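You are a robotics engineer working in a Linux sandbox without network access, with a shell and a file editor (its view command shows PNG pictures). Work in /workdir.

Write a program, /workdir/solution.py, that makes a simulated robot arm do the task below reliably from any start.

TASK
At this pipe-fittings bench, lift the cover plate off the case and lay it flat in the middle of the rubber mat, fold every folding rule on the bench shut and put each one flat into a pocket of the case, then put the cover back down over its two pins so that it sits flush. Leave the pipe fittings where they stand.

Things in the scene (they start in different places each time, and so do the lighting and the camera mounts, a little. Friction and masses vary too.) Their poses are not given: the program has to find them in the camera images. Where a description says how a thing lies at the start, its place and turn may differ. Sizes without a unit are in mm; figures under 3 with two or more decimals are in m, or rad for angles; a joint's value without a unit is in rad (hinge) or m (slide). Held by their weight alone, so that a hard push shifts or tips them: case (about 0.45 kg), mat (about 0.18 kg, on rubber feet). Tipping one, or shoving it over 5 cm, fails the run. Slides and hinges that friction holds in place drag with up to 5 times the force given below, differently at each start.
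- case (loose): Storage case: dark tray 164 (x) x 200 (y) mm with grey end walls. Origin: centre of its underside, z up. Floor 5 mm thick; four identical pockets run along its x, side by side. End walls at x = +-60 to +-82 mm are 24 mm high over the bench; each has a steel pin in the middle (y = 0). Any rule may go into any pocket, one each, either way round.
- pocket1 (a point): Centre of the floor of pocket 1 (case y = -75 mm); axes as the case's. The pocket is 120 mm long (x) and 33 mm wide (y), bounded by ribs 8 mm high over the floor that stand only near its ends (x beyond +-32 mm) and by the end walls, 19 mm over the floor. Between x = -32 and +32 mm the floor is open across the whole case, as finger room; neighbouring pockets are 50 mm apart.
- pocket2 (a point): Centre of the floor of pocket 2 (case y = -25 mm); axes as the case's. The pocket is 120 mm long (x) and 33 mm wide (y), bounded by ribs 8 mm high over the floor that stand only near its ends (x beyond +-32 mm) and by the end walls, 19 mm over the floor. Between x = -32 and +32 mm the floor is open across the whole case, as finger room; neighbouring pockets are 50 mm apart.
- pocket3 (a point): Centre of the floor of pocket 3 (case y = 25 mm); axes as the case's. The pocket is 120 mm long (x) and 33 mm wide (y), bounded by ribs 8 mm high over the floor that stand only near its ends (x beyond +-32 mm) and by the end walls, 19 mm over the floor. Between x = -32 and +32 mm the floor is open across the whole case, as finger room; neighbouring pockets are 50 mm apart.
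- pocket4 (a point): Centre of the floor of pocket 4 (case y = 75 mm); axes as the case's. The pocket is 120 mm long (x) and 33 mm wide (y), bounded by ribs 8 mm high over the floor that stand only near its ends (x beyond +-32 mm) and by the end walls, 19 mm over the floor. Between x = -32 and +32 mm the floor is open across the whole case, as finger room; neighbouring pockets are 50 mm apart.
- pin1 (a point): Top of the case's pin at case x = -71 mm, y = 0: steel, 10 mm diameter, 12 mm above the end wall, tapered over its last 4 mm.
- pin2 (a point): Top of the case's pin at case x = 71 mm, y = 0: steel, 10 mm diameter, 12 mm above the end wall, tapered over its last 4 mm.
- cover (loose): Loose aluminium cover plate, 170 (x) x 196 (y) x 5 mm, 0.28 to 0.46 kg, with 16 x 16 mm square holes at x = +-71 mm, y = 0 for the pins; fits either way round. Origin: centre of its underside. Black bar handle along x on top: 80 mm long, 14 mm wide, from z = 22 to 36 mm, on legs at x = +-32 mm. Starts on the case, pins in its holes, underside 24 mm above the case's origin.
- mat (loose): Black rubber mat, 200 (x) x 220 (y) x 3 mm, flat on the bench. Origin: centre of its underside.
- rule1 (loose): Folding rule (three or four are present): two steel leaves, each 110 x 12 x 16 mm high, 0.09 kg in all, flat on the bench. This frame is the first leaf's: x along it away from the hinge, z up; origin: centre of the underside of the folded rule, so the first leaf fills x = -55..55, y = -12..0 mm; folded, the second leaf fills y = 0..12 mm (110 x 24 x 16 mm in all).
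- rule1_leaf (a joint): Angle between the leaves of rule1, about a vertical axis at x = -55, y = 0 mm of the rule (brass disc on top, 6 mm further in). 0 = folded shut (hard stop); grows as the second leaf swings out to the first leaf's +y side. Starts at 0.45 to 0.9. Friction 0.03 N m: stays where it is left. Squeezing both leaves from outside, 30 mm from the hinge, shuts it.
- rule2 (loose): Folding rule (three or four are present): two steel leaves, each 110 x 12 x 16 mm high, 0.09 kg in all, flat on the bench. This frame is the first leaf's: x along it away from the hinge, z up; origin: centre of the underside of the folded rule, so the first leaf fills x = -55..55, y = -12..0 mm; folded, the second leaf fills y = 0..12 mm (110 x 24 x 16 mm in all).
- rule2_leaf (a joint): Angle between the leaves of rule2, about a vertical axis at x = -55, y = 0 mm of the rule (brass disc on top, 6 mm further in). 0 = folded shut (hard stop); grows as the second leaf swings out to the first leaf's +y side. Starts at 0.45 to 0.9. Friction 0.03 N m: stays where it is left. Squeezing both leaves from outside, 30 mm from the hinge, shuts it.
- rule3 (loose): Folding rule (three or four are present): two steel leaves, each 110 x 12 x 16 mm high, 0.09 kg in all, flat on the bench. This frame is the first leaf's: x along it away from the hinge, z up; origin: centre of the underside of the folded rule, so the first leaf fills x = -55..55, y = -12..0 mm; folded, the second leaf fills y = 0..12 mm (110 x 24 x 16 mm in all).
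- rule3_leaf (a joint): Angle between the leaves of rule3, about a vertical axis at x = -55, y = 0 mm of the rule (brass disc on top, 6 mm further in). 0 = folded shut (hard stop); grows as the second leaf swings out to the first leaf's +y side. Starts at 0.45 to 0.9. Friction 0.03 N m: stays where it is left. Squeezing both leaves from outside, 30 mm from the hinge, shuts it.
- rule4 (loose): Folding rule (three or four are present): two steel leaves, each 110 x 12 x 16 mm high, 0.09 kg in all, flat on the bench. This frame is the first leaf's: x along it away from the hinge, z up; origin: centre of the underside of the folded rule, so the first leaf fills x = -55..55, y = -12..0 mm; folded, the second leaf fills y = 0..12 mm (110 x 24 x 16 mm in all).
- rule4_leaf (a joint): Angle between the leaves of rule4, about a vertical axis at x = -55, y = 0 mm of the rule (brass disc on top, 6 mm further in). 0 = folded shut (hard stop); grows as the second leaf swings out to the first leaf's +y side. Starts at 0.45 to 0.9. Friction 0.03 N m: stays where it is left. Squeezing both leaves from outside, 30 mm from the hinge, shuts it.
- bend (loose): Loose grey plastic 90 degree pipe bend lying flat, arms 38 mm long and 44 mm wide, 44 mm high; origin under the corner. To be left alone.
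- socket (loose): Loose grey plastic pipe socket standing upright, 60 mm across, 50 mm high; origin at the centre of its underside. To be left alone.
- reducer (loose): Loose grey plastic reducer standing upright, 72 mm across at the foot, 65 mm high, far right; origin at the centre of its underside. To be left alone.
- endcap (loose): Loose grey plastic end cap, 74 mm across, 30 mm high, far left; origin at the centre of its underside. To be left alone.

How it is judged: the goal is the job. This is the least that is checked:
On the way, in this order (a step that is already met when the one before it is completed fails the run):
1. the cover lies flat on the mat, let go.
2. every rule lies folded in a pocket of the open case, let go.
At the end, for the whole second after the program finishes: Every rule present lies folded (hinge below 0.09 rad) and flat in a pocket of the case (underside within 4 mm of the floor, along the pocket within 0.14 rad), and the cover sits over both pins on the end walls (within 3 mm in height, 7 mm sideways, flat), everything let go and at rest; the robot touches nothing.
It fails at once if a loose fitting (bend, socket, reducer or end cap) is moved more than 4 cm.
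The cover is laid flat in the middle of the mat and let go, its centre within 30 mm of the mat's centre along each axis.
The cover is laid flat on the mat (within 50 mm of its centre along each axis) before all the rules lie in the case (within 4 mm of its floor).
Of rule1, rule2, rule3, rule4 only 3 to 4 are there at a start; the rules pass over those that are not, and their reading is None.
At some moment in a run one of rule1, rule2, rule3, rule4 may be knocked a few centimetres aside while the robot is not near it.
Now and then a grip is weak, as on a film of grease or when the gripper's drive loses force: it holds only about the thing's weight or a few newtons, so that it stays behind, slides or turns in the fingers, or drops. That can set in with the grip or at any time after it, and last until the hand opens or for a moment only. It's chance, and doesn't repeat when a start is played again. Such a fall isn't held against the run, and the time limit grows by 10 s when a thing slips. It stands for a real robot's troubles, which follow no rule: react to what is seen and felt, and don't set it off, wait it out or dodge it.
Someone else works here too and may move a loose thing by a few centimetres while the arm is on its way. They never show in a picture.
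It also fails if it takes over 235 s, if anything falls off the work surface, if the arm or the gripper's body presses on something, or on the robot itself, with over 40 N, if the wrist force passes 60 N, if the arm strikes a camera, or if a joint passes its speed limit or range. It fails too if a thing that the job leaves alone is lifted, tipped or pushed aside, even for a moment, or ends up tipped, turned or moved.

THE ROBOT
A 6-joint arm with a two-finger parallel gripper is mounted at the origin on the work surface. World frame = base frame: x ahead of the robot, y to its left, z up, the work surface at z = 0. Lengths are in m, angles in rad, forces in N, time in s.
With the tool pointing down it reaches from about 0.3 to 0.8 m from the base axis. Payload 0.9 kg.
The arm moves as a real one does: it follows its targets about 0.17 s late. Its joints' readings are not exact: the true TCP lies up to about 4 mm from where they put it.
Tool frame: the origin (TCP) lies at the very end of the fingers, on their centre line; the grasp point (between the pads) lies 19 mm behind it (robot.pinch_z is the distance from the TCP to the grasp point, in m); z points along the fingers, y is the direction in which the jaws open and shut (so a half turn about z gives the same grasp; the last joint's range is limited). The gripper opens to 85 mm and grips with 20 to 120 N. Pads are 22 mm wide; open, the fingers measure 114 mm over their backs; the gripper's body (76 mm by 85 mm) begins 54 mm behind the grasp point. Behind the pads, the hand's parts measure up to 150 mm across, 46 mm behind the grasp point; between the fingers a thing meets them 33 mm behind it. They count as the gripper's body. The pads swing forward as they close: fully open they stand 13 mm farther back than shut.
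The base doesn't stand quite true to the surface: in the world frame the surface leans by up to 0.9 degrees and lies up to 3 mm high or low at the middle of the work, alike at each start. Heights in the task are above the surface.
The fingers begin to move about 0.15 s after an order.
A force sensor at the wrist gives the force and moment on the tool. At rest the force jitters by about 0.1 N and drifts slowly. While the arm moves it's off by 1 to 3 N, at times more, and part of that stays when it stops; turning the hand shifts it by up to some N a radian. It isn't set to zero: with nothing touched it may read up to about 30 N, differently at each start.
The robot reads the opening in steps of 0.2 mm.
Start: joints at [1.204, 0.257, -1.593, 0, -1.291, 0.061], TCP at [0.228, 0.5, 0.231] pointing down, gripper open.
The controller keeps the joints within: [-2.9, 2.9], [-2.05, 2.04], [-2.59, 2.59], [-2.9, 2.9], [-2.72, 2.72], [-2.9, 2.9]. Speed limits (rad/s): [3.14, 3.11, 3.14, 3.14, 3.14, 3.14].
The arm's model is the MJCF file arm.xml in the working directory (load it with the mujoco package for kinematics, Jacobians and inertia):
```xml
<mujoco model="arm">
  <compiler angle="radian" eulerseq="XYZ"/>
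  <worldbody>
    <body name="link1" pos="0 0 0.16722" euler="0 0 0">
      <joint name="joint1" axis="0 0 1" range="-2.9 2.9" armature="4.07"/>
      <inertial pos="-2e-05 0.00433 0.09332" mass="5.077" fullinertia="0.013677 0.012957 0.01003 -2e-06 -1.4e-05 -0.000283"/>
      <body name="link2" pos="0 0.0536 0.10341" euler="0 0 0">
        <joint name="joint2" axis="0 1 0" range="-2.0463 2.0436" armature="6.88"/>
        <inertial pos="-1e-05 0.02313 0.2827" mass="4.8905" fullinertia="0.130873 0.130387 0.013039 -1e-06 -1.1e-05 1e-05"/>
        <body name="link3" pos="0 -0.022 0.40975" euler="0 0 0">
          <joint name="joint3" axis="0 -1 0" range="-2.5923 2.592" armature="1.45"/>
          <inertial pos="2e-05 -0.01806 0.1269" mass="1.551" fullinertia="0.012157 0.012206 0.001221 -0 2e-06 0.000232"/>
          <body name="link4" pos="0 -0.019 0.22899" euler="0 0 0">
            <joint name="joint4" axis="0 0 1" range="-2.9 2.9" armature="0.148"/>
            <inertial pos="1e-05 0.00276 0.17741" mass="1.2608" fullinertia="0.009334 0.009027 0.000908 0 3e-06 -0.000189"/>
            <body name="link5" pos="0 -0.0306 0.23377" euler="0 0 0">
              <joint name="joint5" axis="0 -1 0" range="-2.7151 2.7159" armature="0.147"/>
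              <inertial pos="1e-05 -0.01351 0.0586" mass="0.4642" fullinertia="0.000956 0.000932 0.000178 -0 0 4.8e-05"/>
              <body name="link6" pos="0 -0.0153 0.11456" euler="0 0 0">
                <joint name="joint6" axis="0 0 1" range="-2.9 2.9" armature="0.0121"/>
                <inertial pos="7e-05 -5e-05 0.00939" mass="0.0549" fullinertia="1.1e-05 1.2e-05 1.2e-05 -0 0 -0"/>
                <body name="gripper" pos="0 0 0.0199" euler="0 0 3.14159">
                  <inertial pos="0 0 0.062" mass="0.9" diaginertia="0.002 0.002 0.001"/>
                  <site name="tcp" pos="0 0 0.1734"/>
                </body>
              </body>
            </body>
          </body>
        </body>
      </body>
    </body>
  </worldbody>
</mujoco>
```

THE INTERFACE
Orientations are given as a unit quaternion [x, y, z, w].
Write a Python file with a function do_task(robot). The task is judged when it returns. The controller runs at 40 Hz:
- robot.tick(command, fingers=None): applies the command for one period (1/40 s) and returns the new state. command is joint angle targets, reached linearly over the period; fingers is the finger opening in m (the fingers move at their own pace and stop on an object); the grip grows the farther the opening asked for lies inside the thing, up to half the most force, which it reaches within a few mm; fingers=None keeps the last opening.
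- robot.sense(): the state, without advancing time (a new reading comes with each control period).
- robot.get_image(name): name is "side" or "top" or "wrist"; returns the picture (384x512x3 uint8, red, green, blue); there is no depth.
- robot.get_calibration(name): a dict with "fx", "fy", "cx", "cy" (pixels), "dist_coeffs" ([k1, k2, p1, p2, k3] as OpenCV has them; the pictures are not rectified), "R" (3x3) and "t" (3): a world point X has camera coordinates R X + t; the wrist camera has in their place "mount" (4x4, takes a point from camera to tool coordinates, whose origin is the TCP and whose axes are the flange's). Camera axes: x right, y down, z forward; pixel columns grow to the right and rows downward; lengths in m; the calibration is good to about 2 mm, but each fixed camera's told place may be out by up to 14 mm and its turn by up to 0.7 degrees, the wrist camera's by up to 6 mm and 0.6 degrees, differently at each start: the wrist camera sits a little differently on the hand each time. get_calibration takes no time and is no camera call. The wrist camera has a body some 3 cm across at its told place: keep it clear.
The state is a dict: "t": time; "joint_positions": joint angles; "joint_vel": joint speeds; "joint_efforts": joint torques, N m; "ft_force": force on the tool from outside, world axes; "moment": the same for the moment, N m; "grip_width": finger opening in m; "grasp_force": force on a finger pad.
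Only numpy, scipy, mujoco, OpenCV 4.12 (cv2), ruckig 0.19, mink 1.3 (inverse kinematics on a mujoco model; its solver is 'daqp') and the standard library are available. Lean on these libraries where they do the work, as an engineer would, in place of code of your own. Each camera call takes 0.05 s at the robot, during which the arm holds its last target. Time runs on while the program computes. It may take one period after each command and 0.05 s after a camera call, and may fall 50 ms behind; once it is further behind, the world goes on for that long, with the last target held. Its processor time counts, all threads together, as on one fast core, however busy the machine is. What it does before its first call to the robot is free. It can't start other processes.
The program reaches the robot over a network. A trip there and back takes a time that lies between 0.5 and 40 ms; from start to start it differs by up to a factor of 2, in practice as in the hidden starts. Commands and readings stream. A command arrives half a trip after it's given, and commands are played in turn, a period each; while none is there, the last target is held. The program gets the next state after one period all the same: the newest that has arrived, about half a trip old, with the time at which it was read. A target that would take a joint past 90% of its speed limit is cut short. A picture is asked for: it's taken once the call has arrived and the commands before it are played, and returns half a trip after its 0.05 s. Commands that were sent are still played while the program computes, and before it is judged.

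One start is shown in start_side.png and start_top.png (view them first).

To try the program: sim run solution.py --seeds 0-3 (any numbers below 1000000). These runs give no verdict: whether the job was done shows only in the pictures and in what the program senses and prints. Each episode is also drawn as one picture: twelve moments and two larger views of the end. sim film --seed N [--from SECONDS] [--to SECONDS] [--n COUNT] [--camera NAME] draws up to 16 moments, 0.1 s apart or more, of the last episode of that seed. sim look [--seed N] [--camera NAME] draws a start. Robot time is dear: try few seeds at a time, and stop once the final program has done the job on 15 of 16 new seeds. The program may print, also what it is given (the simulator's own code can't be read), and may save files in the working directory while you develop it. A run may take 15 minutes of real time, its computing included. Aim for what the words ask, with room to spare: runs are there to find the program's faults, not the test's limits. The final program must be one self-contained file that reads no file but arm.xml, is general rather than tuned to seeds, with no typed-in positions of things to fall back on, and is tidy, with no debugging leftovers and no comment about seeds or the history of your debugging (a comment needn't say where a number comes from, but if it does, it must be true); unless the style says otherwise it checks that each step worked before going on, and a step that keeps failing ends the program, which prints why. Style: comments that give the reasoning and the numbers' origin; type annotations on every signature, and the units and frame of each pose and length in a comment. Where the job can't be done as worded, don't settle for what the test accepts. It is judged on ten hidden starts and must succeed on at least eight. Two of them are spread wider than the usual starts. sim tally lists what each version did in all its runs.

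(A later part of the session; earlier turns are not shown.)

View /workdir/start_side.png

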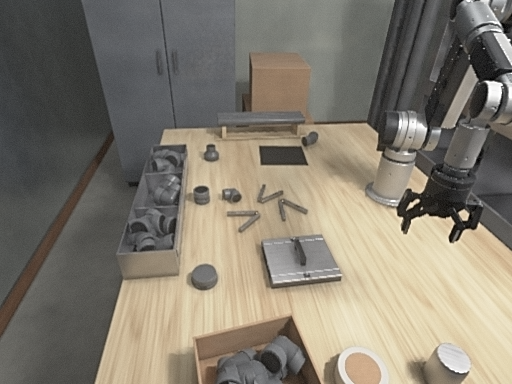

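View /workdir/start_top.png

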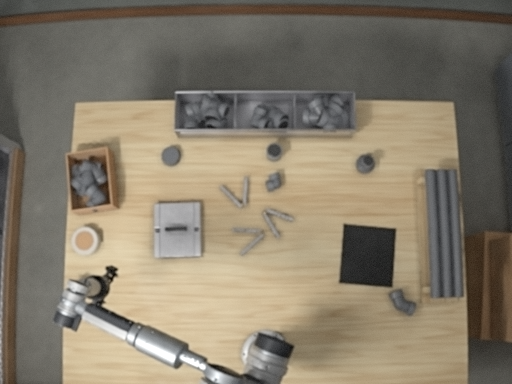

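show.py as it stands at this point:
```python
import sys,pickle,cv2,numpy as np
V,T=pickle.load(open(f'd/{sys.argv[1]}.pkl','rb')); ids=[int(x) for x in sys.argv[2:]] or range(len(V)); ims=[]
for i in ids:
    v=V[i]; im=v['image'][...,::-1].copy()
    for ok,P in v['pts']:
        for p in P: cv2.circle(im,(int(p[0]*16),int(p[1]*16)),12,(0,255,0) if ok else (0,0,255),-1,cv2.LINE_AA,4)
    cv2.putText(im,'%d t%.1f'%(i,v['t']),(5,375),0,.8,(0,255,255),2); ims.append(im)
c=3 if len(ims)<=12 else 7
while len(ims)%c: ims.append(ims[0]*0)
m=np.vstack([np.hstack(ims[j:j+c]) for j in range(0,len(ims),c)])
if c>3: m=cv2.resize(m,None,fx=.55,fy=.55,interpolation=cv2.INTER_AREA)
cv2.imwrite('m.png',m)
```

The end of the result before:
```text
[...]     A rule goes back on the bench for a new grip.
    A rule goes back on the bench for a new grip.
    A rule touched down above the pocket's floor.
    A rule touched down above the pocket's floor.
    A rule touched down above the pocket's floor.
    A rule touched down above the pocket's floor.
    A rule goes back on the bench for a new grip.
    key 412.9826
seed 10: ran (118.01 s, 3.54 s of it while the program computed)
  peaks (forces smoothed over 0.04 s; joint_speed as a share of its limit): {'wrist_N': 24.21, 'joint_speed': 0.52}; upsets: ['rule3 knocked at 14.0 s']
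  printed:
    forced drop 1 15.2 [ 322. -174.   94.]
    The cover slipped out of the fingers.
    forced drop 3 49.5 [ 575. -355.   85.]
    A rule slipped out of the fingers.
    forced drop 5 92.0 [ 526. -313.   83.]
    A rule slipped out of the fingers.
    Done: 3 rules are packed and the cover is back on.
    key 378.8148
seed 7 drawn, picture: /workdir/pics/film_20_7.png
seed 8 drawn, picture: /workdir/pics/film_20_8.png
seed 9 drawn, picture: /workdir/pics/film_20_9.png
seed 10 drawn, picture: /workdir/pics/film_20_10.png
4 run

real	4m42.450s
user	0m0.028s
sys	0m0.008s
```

```bash
cd /workdir; cat > drops.py <<'EOF'
import sys,pickle,re,cv2,numpy as np
ims=[]
for k in sys.argv[1:]:
    V,T=pickle.load(open(f'd/{k}.pkl','rb'))
    ts=[float(l.split()[0]) for l in open(f'd/{k}.log') if 'FORCED' in l]
    for t in ts:
        i=next(i for i,v in enumerate(V) if v['t']>t+.5); v=V[i]; im=v['image'][...,::-1].copy()
        for ok,P in v['pts']:
            if ok:
                for p in P: cv2.circle(im,(int(p[0]*16),int(p[1]*16)),10,(0,255,0),-1,cv2.LINE_AA,4)
        cv2.putText(im,'%s v%d t%.1f'%(k,i,v['t']),(5,375),0,.8,(0,255,255),2); ims.append(im)
while len(ims)%3: ims.append(ims[0]*0)
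cv2.imwrite('m.png',np.vstack([np.hstack(ims[j:j+3]) for j in range(0,len(ims),3)]))
EOF
python drops.py 391.6883 361.8414 412.9826 378.8148; for k in 391.6883 361.8414 378.8148; do echo == $k; awk '$1>47 && $1<72' d/$k.log | grep -v "fit_rule.*None" | cut -c1-180; done
```

View /workdir/m.png

```text
== 391.6883
48.5 FORCED DROP
49.6 fingers (, 0.0360) -> 0.0361 gf 0
50.7 fit_slab (v18, case, [482.1 284.2 -0.3 y84.4 t0.000,0.000], ~) -> [482.7 284.8 -0.5 y84.5 t-0.002,-0.008] q 17/18 156/156
50.8 fit_rule (v18, R([558.5 277.9 1.2 y-95.5 t0.000,0.000] a0.00), ~) -> R([553.2 278.2 6.9 y-95.8 t0.011,0.006] a0.00) q 54/54 32/32 32/32
50.8 pack  -> True 
52.1 fit_rule (v19, R([581.0 88.6 1.2 y57.0 t0.000,0.000] a0.84), ~) -> R([581.5 89.9 2.0 y56.4 t0.010,-0.010] a0.82) q 92/92 20/20 32/32
52.1 roomiest  -> G(30,0 open 76) 
53.5 fit_rule (v20, R([581.5 89.9 2.0 y56.4 t0.010,-0.010] a0.82), ~) -> R([581.5 90.8 1.6 y56.4 t0.009,-0.015] a0.82) q 59/64 18/18 22/22
54.7 lower (, 0.0054, 0.0150) -> False goal [567.6  70.    5.4] err [-0.1 -0.2  0.1]
54.7 straddle  -> R([581.5 90.8 1.6 y56.4 t0.009,-0.015] a0.82) 
55.3 fingers (, 0.0225) -> 0.0230 gf 26
55.7 fingers (, 0.0380) -> 0.0380 gf 0
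57.2 fit_rule (v21, R([579.3 87.5 1.6 y56.4 t0.009,-0.015] a0.00), ~) -> R([578.0 83.6 3.0 y55.9 t-0.014,-0.016] a-0.00) q 54/54 32/32 32/32
57.2 roomiest  -> G(55,0 open 38) 
58.5 fit_rule (v22, R([578.0 83.6 3.0 y55.9 t-0.014,-0.016] a-0.00), ~) -> R([578.1 84.1 2.4 y56.3 t-0.010,-0.017] a-0.00) q 50/51 18/18 32/32
60.3 lower (, 0.0064, 0.0150) -> False goal [578.   84.2   6.4] err [ 0.  -0.4  0.1]
60.3 straddle  -> R([578.1 84.1 2.4 y56.3 t-0.010,-0.017] a-0.00) 
60.7 fingers (, 0.0000) -> 0.0213 gf 60
63.4 fit_rule (v23, R([508.1 282.1 56.3 y84.4 t-0.010,-0.001] a0.00), ~) -> R([508.2 282.1 56.6 y84.5 t-0.008,-0.004] a-0.00) q 19/19 18/18 28/28
63.5 fit_slab (v23, case, [484.7 286.8 -0.5 y84.5 t0.000,0.000], ~) -> [483.0 285.4 -0.5 y84.6 t-0.001,-0.000] q 13/13 90/101
66.3 lower (, 0.0065) -> True goal [507.8 283.3  10.2] err [ 0.   0.  -0.1]
66.8 fingers (, 0.0320) -> 0.0321 gf 0
67.5 let_go_of_rule (, [0.3 -0.1 4.0 y179.9 t0.009,0.003]) -> R([507.9 283.0 6.2 y84.6 t0.000,0.000] a0.00) 
68.8 fit_slab (v24, case, [485.0 284.4 -0.5 y84.6 t0.000,0.000], ~) -> [483.2 285.5 -0.6 y84.6 t0.000,-0.003] q 17/18 152/155
68.8 fit_rule (v24, R([507.9 283.0 6.2 y84.6 t0.000,0.000] a0.00), ~) -> R([508.1 282.1 7.9 y84.5 t-0.022,-0.004] a0.00) q 54/54 32/32 32/32
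68.8 pack  -> True 
71.0 fit_rule (v25, R([636.6 -144.8 1.2 y-81.0 t0.000,0.000] a0.94), ~) -> R([638.8 -142.0 2.8 y-82.1 t-0.011,-0.008] a0.90) q 97/98 32/32 32/32
71.0 roomiest  -> G(30,0 open 80) 
== 361.8414
47.1 fingers (, 0.0000) -> 0.0213 gf 60
49.2 FORCED DROP
50.5 fingers (, 0.0360) -> 0.0361 gf 0
51.7 fit_slab (v19, case, [386.4 -348.1 2.6 y96.6 t0.000,0.000], ~) -> [387.9 -347.3 2.6 y96.5 t-0.002,-0.004] q 18/18 155/158
53.5 fit_slab (v20, case, [386.9 -348.3 2.6 y96.5 t0.000,0.000], ~) -> [387.3 -347.3 2.6 y96.7 t-0.003,-0.001] q 24/24 186/187
55.4 fit_slab (v21, case, [386.3 -348.3 2.6 y96.7 t0.000,0.000], ~) -> [387.2 -347.4 2.6 y96.6 t-0.001,-0.003] q 24/24 198/200
57.5 fit_slab (v22, case, [386.2 -348.4 2.6 y96.6 t0.000,0.000], ~) -> [387.5 -347.6 2.5 y96.6 t-0.004,-0.002] q 10/12 144/180
57.9 check_pockets  -> None 
57.9 pack  -> True 
60.0 fit_rule (v23, R([630.4 -23.4 1.2 y-3.0 t0.000,0.000] a0.73), ~) -> R([630.4 -21.5 3.5 y-2.8 t0.022,-0.017] a0.65) q 98/98 31/32 32/32
60.0 roomiest  -> G(30,0 open 67) 
61.3 fit_rule (v24, R([630.4 -21.5 3.5 y-2.8 t0.022,-0.017] a0.65), ~) -> R([630.2 -20.7 2.7 y-2.9 t0.004,-0.015] a0.66) q 85/98 32/32 32/32
62.7 lower (, 0.0066, 0.0150) -> False goal [605.3 -19.4   6.6] err [-0.1 -0.   0.1]
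62.7 straddle  -> R([630.2 -20.7 2.7 y-2.9 t0.004,-0.015] a0.66) 
63.3 fingers (, 0.0225) -> 0.0230 gf 26
63.7 fingers (, 0.0380) -> 0.0380 gf 0
65.2 fit_rule (v25, R([626.2 -20.5 2.7 y-2.9 t0.004,-0.015] a0.00), ~) -> R([625.4 -21.3 3.9 y-3.3 t0.011,-0.002] a-0.00) q 54/54 30/32 32/32
65.2 roomiest  -> G(55,0 open 38) 
66.5 fit_rule (v26, R([625.4 -21.3 3.9 y-3.3 t0.011,-0.002] a-0.00), ~) -> R([625.6 -20.4 3.3 y-3.2 t0.010,-0.003] a-0.00) q 51/52 14/14 32/32
68.2 lower (, 0.0073, 0.0150) -> False goal [625.5 -20.4   7.3] err [-0.1 -0.   0.1]
68.2 straddle  -> R([625.6 -20.4 3.3 y-3.2 t0.010,-0.003] a-0.00) 
68.6 fingers (, 0.0000) -> 0.0213 gf 60
71.8 fit_rule (v27, R([462.3 -338.6 56.2 y-83.3 t0.010,0.001] a0.00), ~) -> R([462.2 -338.4 55.5 y-83.4 t0.002,0.001] a-0.00) q 20/20 14/14 28/28
71.8 fit_slab (v27, case, [386.5 -348.6 2.5 y96.6 t0.000,0.000], ~) -> [388.1 -347.0 2.3 y96.6 t-0.002,-0.003] q 6/6 94/95
== 378.8148
47.3 fingers (, 0.0000) -> 0.0215 gf 61
49.5 FORCED DROP
50.9 fingers (, 0.0360) -> 0.0361 gf 0
52.1 fit_slab (v18, case, [499.2 -411.9 4.2 y82.5 t0.000,0.000], ~) -> [501.1 -411.1 4.1 y82.8 t-0.002,-0.002] q 16/18 159/161
52.2 fit_rule (v18, R([574.2 -418.6 1.3 y-97.2 t0.000,0.000] a0.00), ~) -> R([572.3 -424.9 10.5 y-96.6 t0.004,-0.001] a0.01) q 54/54 32/32 32/32
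52.2 pack  -> True 
54.2 fit_rule (v19, R([494.3 18.4 1.3 y-141.0 t0.000,0.000] a0.73), ~) -> R([494.0 20.2 1.8 y-141.9 t-0.006,0.005] a0.71) q 96/96 27/32 32/32
54.2 roomiest  -> G(30,0 open 70) 
55.6 fit_rule (v20, R([494.0 20.2 1.8 y-141.9 t-0.006,0.005] a0.71), ~) -> R([494.4 20.3 1.0 y-142.0 t-0.007,0.011] a0.71) q 91/98 31/32 32/32
56.8 lower (, 0.0052, 0.0150) -> False goal [514.1  35.7   5.2] err [-0.1  0.1  0.1]
56.8 straddle  -> R([494.4 20.3 1.0 y-142.0 t-0.007,0.011] a0.71) 
57.4 fingers (, 0.0225) -> 0.0230 gf 27
57.8 fingers (, 0.0380) -> 0.0380 gf 0
59.2 fit_rule (v21, R([494.4 20.3 1.0 y-142.0 t-0.007,0.011] a0.00), ~) -> R([504.6 25.8 -22.9 y-139.9 t-0.436,0.027] a0.04) q 53/54 23/32 20/32
59.2 roomiest  -> G(55,0 open 41) 
60.6 straddle  -> None 
61.7 fit_rule (v23, R([504.6 25.8 -22.9 y-139.9 t-0.436,0.027] a0.04), ~) -> R([503.5 25.4 -20.0 y-140.4 t-0.436,0.031] a0.04) q 54/54 20/32 20/32
61.7 roomiest  -> G(55,0 open 41) 
62.9 straddle  -> None 
64.3 fit_rule (v25, R([501.1 24.0 -12.0 y-140.7 t-0.297,0.031] a0.04), ~) -> R([503.4 25.3 -19.1 y-140.3 t-0.448,0.035] a0.04) q 54/54 20/32 20/32
64.3 roomiest  -> G(55,0 open 41) 
65.5 straddle  -> None 
66.9 fit_rule (v27, R([503.8 26.1 -9.3 y-140.7 t-0.310,0.035] a0.04), ~) -> R([499.9 23.7 0.7 y-141.6 t-0.021,0.031] a0.00) q 53/54 32/32 32/32
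66.9 roomiest  -> G(55,0 open 38) 
68.1 fit_rule (v28, R([499.9 23.7 0.7 y-141.6 t-0.021,0.031] a0.00), ~) -> R([499.9 23.9 0.2 y-141.5 t-0.019,0.027] a0.00) q 51/52 14/14 32/32
69.8 lower (, 0.0042, 0.0150) -> False goal [499.8  23.9   4.2] err [-0.1 -0.1  0.2]
69.8 straddle  -> R([499.9 23.9 0.2 y-141.5 t-0.019,0.027] a0.00) 
70.2 fingers (, 0.0000) -> 0.0215 gf 60
```

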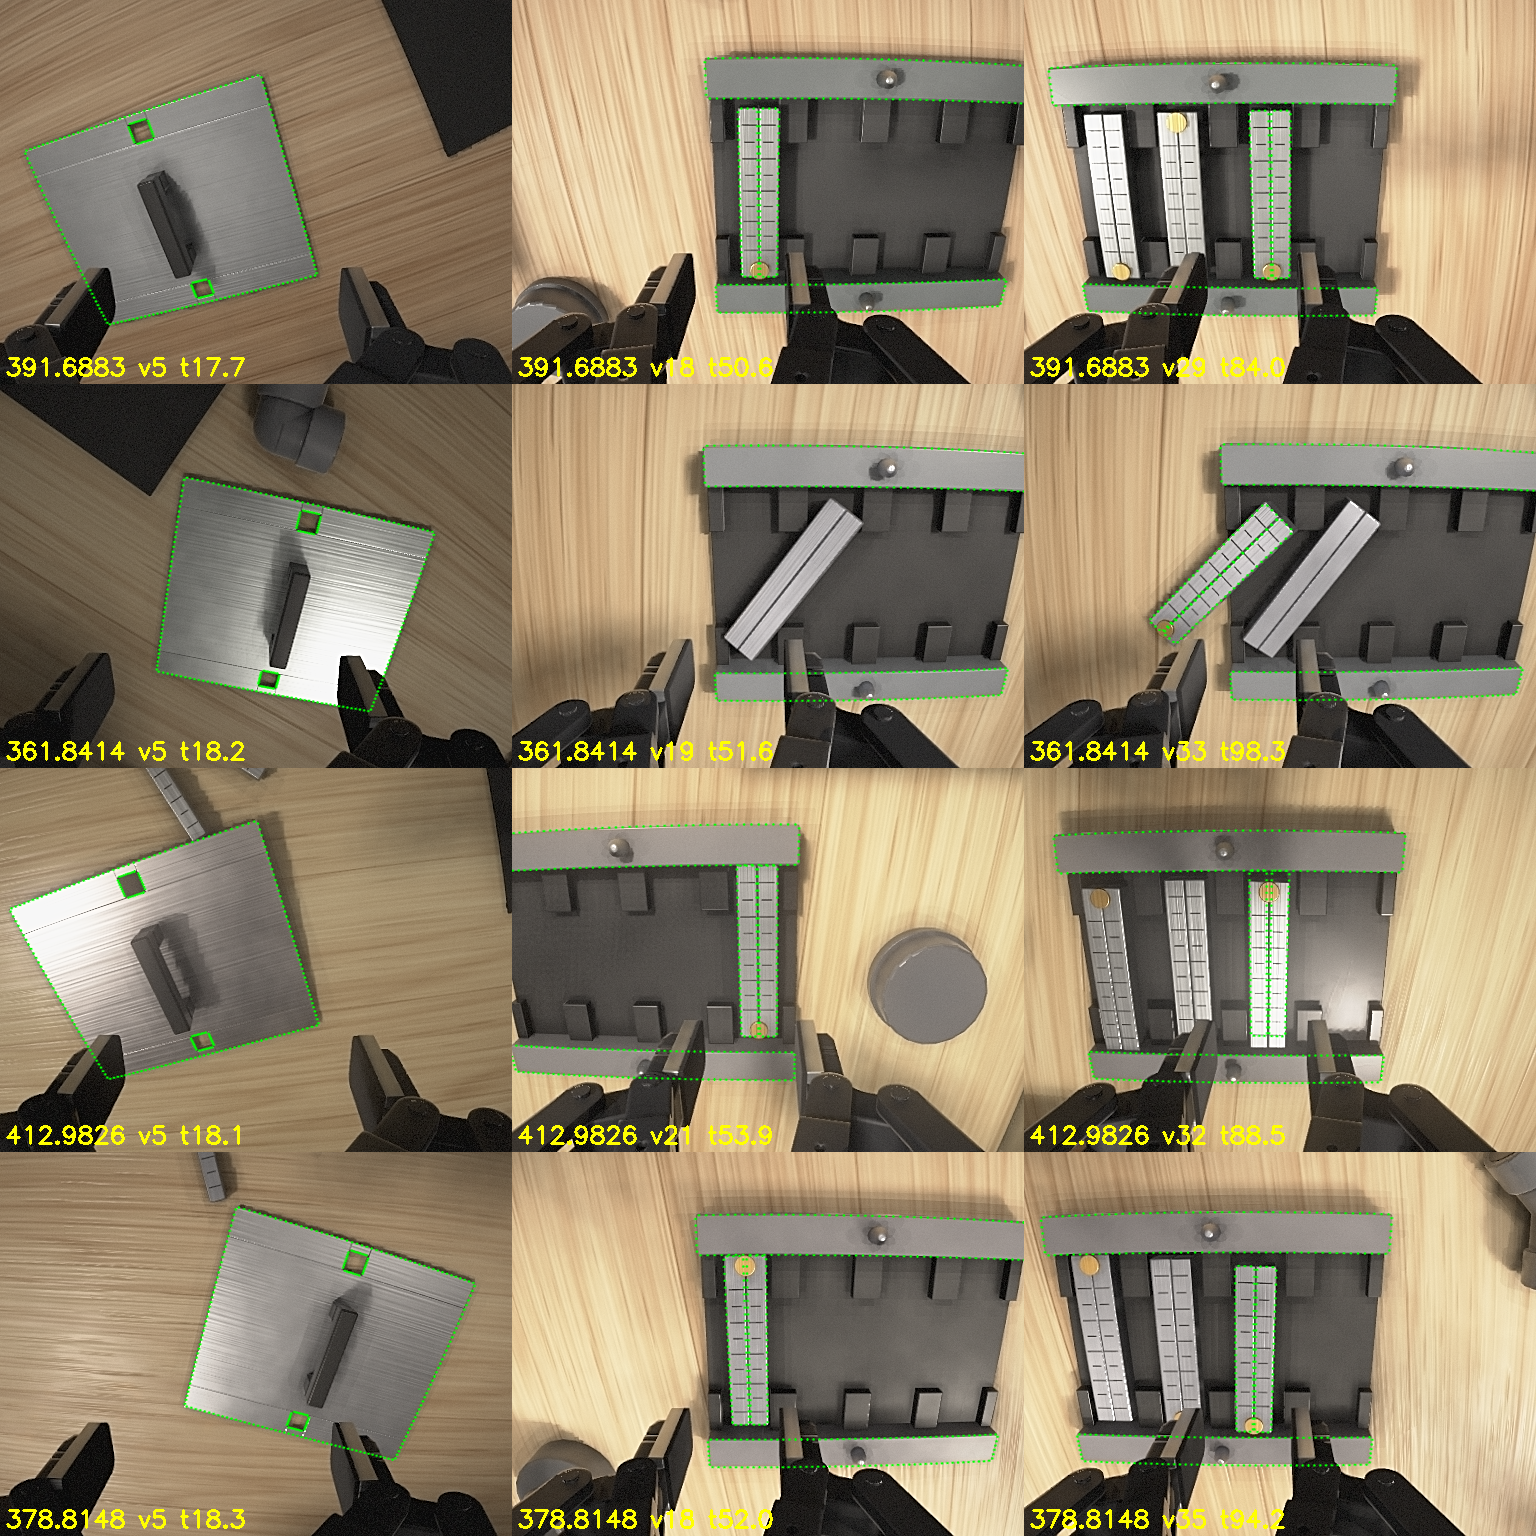

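```bash
cd /workdir; awk '$1>86 && $1<135' d/412.9826.log | grep -v "fit_rule.*None" | cut -c1-190; python show.py 412.9826 32 33 34 35 36 37 38 39 40 41 42 43; cat d/*.log | grep fit_rule | grep -o "q .*" | awk '{split($4,a,"/"); printf "%.1f\n", a[1]/a[2]}' | sort | uniq -c
```

View /workdir/m.png

```text
86.3 FORCED DROP
87.4 fingers (, 0.0360) -> 0.0361 gf 0
88.5 fit_slab (v32, case, [500.0 387.8 -0.5 y96.7 t0.000,0.000], ~) -> [500.7 389.6 -0.5 y96.8 t-0.003,-0.004] q 15/15 125/135
88.7 fit_rule (v32, R([477.5 382.8 0.9 y-82.8 t0.000,0.000] a0.00), ~) -> R([477.9 386.6 -11.3 y-83.6 t-0.184,0.001] a0.02) q 52/54 28/32 24/32
88.7 roomiest  -> G(55,0 open 39) 
89.9 straddle  -> None 
90.9 fit_slab (v34, case, [499.7 388.6 -0.5 y96.8 t0.000,0.000], ~) -> [500.6 389.6 -0.4 y96.8 t-0.006,-0.003] q 14/14 124/135
91.1 fit_rule (v34, R([477.9 386.6 -11.3 y-83.6 t-0.184,0.001] a0.02), ~) -> R([478.0 385.4 -10.0 y-83.7 t-0.114,0.002] a0.02) q 52/54 32/32 24/32
91.1 roomiest  -> G(55,0 open 39) 
92.3 fit_rule (v35, R([478.0 385.4 -10.0 y-83.7 t-0.114,0.002] a0.02), ~) -> R([477.8 386.5 -7.9 y-83.7 t-0.125,0.004] a0.03) q 50/54 32/32 24/32
95.3 lower (, -0.0040, 0.0150) -> True goal [477.8 386.1   3. ] err [ 0.1  0.  -0.1]
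95.5 straddle  -> R([477.8 386.5 -7.9 y-83.7 t-0.125,0.004] a0.03) 
95.9 fingers (, 0.0000) -> 0.0217 gf 67
98.2 fit_rule (v36, R([476.0 386.7 62.4 y-83.3 t-0.125,0.000] a0.00), ~) -> R([476.7 381.3 73.3 y-83.2 t-0.017,0.002] a-0.00) q 14/22 0/14 28/32
98.3 fit_slab (v36, case, [499.6 391.6 -0.4 y96.8 t0.000,0.000], ~) -> [498.6 390.2 -0.3 y96.7 t-0.001,-0.001] q 6/6 93/99
100.2 lower (, 0.0043) -> True goal [473.1 392.9  22.8] err [ 0.2  0.2 -0.2]
101.3 fit_rule (v37, R([474.8 382.5 72.8 y-83.3 t-0.017,0.002] a0.00), ~) -> R([474.8 381.1 74.7 y-83.2 t0.006,0.004] a-0.01) q 14/22 0/14 28/32
101.4 fit_slab (v37, case, [500.6 392.2 -0.3 y96.7 t0.000,0.000], ~) -> [498.5 390.4 -0.3 y96.7 t0.001,0.001] q 6/6 88/97
103.1 lower (, 0.0024) -> True goal [472.9 394.4  22.8] err [ 0.2  0.2 -0.1]
104.3 fit_rule (v38, R([474.6 380.7 74.5 y-83.2 t0.006,0.004] a0.00), ~) -> R([474.7 380.3 75.1 y-83.2 t0.012,0.005] a-0.01) q 14/22 0/14 29/32
104.4 fit_slab (v38, case, [500.5 389.4 -0.3 y96.7 t0.000,0.000], ~) -> [498.5 390.1 -0.4 y96.7 t0.000,-0.002] q 6/6 93/97
106.1 lower (, 0.0018) -> True goal [472.8 394.6  22.8] err [ 0.3  0.2 -0.1]
107.2 fit_rule (v39, R([474.6 380.1 75.0 y-83.3 t0.012,0.005] a0.00), ~) -> R([474.6 380.4 74.6 y-83.3 t0.008,0.006] a-0.01) q 15/22 0/14 28/32
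107.3 fit_slab (v39, case, [500.5 392.1 -0.4 y96.7 t0.000,0.000], ~) -> [498.5 390.3 -0.4 y96.7 t0.002,-0.000] q 6/6 92/97
109.0 lower (, 0.0021) -> True goal [472.8 394.5  22.7] err [ 0.3  0.2 -0.1]
116.6 lower (, 0.0035, 0.0150) -> False goal [590.1 -46.8   3.5] err [-0.1  0.1  0.1]
117.0 fingers (, 0.0320) -> 0.0321 gf 0
117.8 let_go_of_rule (, [7.2 0.0 -0.5 y-0.0 t-0.008,-0.006]) -> R([597.1 -47.4 4.1 y-4.7 t0.000,0.000] a0.00) 
119.0 fit_rule (v40, R([597.1 -47.4 4.1 y-4.7 t0.000,0.000] a0.00), ~) -> R([595.4 -47.4 -1.1 y-4.7 t-0.009,-0.001] a0.00) q 51/54 25/32 28/32
119.0 roomiest  -> G(55,0 open 38) 
120.3 fit_rule (v41, R([595.4 -47.4 -1.1 y-4.7 t-0.009,-0.001] a0.00), ~) -> R([596.5 -46.9 1.7 y-4.4 t-0.005,-0.001] a-0.00) q 47/50 6/14 29/32
122.3 lower (, 0.0057, 0.0150) -> False goal [596.5 -46.9   5.7] err [ 0.3 -0.   0.4]
122.3 straddle  -> R([596.5 -46.9 1.7 y-4.4 t-0.005,-0.001] a-0.00) 
122.7 fingers (, 0.0000) -> 0.0215 gf 61
126.1 fit_rule (v42, R([474.4 388.2 56.3 y-83.3 t-0.007,0.002] a0.00), ~) -> R([474.1 387.6 56.8 y-82.9 t0.003,-0.004] a-0.01) q 15/21 0/14 24/28
126.2 fit_slab (v42, case, [503.5 392.3 -0.4 y96.7 t0.000,0.000], ~) -> [498.4 390.4 -0.5 y96.8 t0.001,0.001] q 6/6 92/93
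127.8 lower (, 0.0065) -> True goal [474.  387.6  26.1] err [ 0.4  0.4 -0.1]
128.7 fit_rule (v43, R([473.0 386.9 54.8 y-82.8 t0.005,-0.006] a0.00), ~) -> R([472.6 386.0 55.8 y-82.2 t0.016,-0.016] a-0.01) q 14/21 0/14 24/28
128.8 fit_slab (v43, case, [503.4 389.4 -0.5 y96.8 t0.000,0.000], ~) -> [498.7 390.3 -0.3 y96.7 t-0.003,-0.000] q 6/6 82/91
130.4 lower (, 0.0056) -> True goal [474.7 388.3  26. ] err [ 0.3  0.6 -0.2]
131.3 fit_rule (v44, R([472.4 386.4 55.7 y-82.3 t0.015,-0.017] a0.00), ~) -> R([472.2 386.2 56.0 y-82.0 t0.018,-0.026] a-0.01) q 14/21 0/14 24/28
131.3 fit_slab (v44, case, [503.7 392.3 -0.3 y96.7 t0.000,0.000], ~) -> [498.5 390.4 -0.3 y96.7 t0.000,-0.003] q 6/6 87/91
132.9 lower (, 0.0053) -> True goal [474.8 388.7  26.1] err [ 0.4  0.4 -0.2]
133.8 fit_rule (v45, R([472.2 386.2 56.1 y-82.1 t0.018,-0.026] a0.00), ~) -> R([472.1 386.6 55.5 y-82.0 t0.011,-0.032] a-0.00) q 14/21 0/14 24/28
133.9 fit_slab (v45, case, [503.5 392.4 -0.3 y96.7 t0.000,0.000], ~) -> [498.3 390.5 -0.4 y96.8 t0.002,-0.002] q 6/6 87/91
      4 0.6
      4 0.8
     30 0.9
    168 1.0
```

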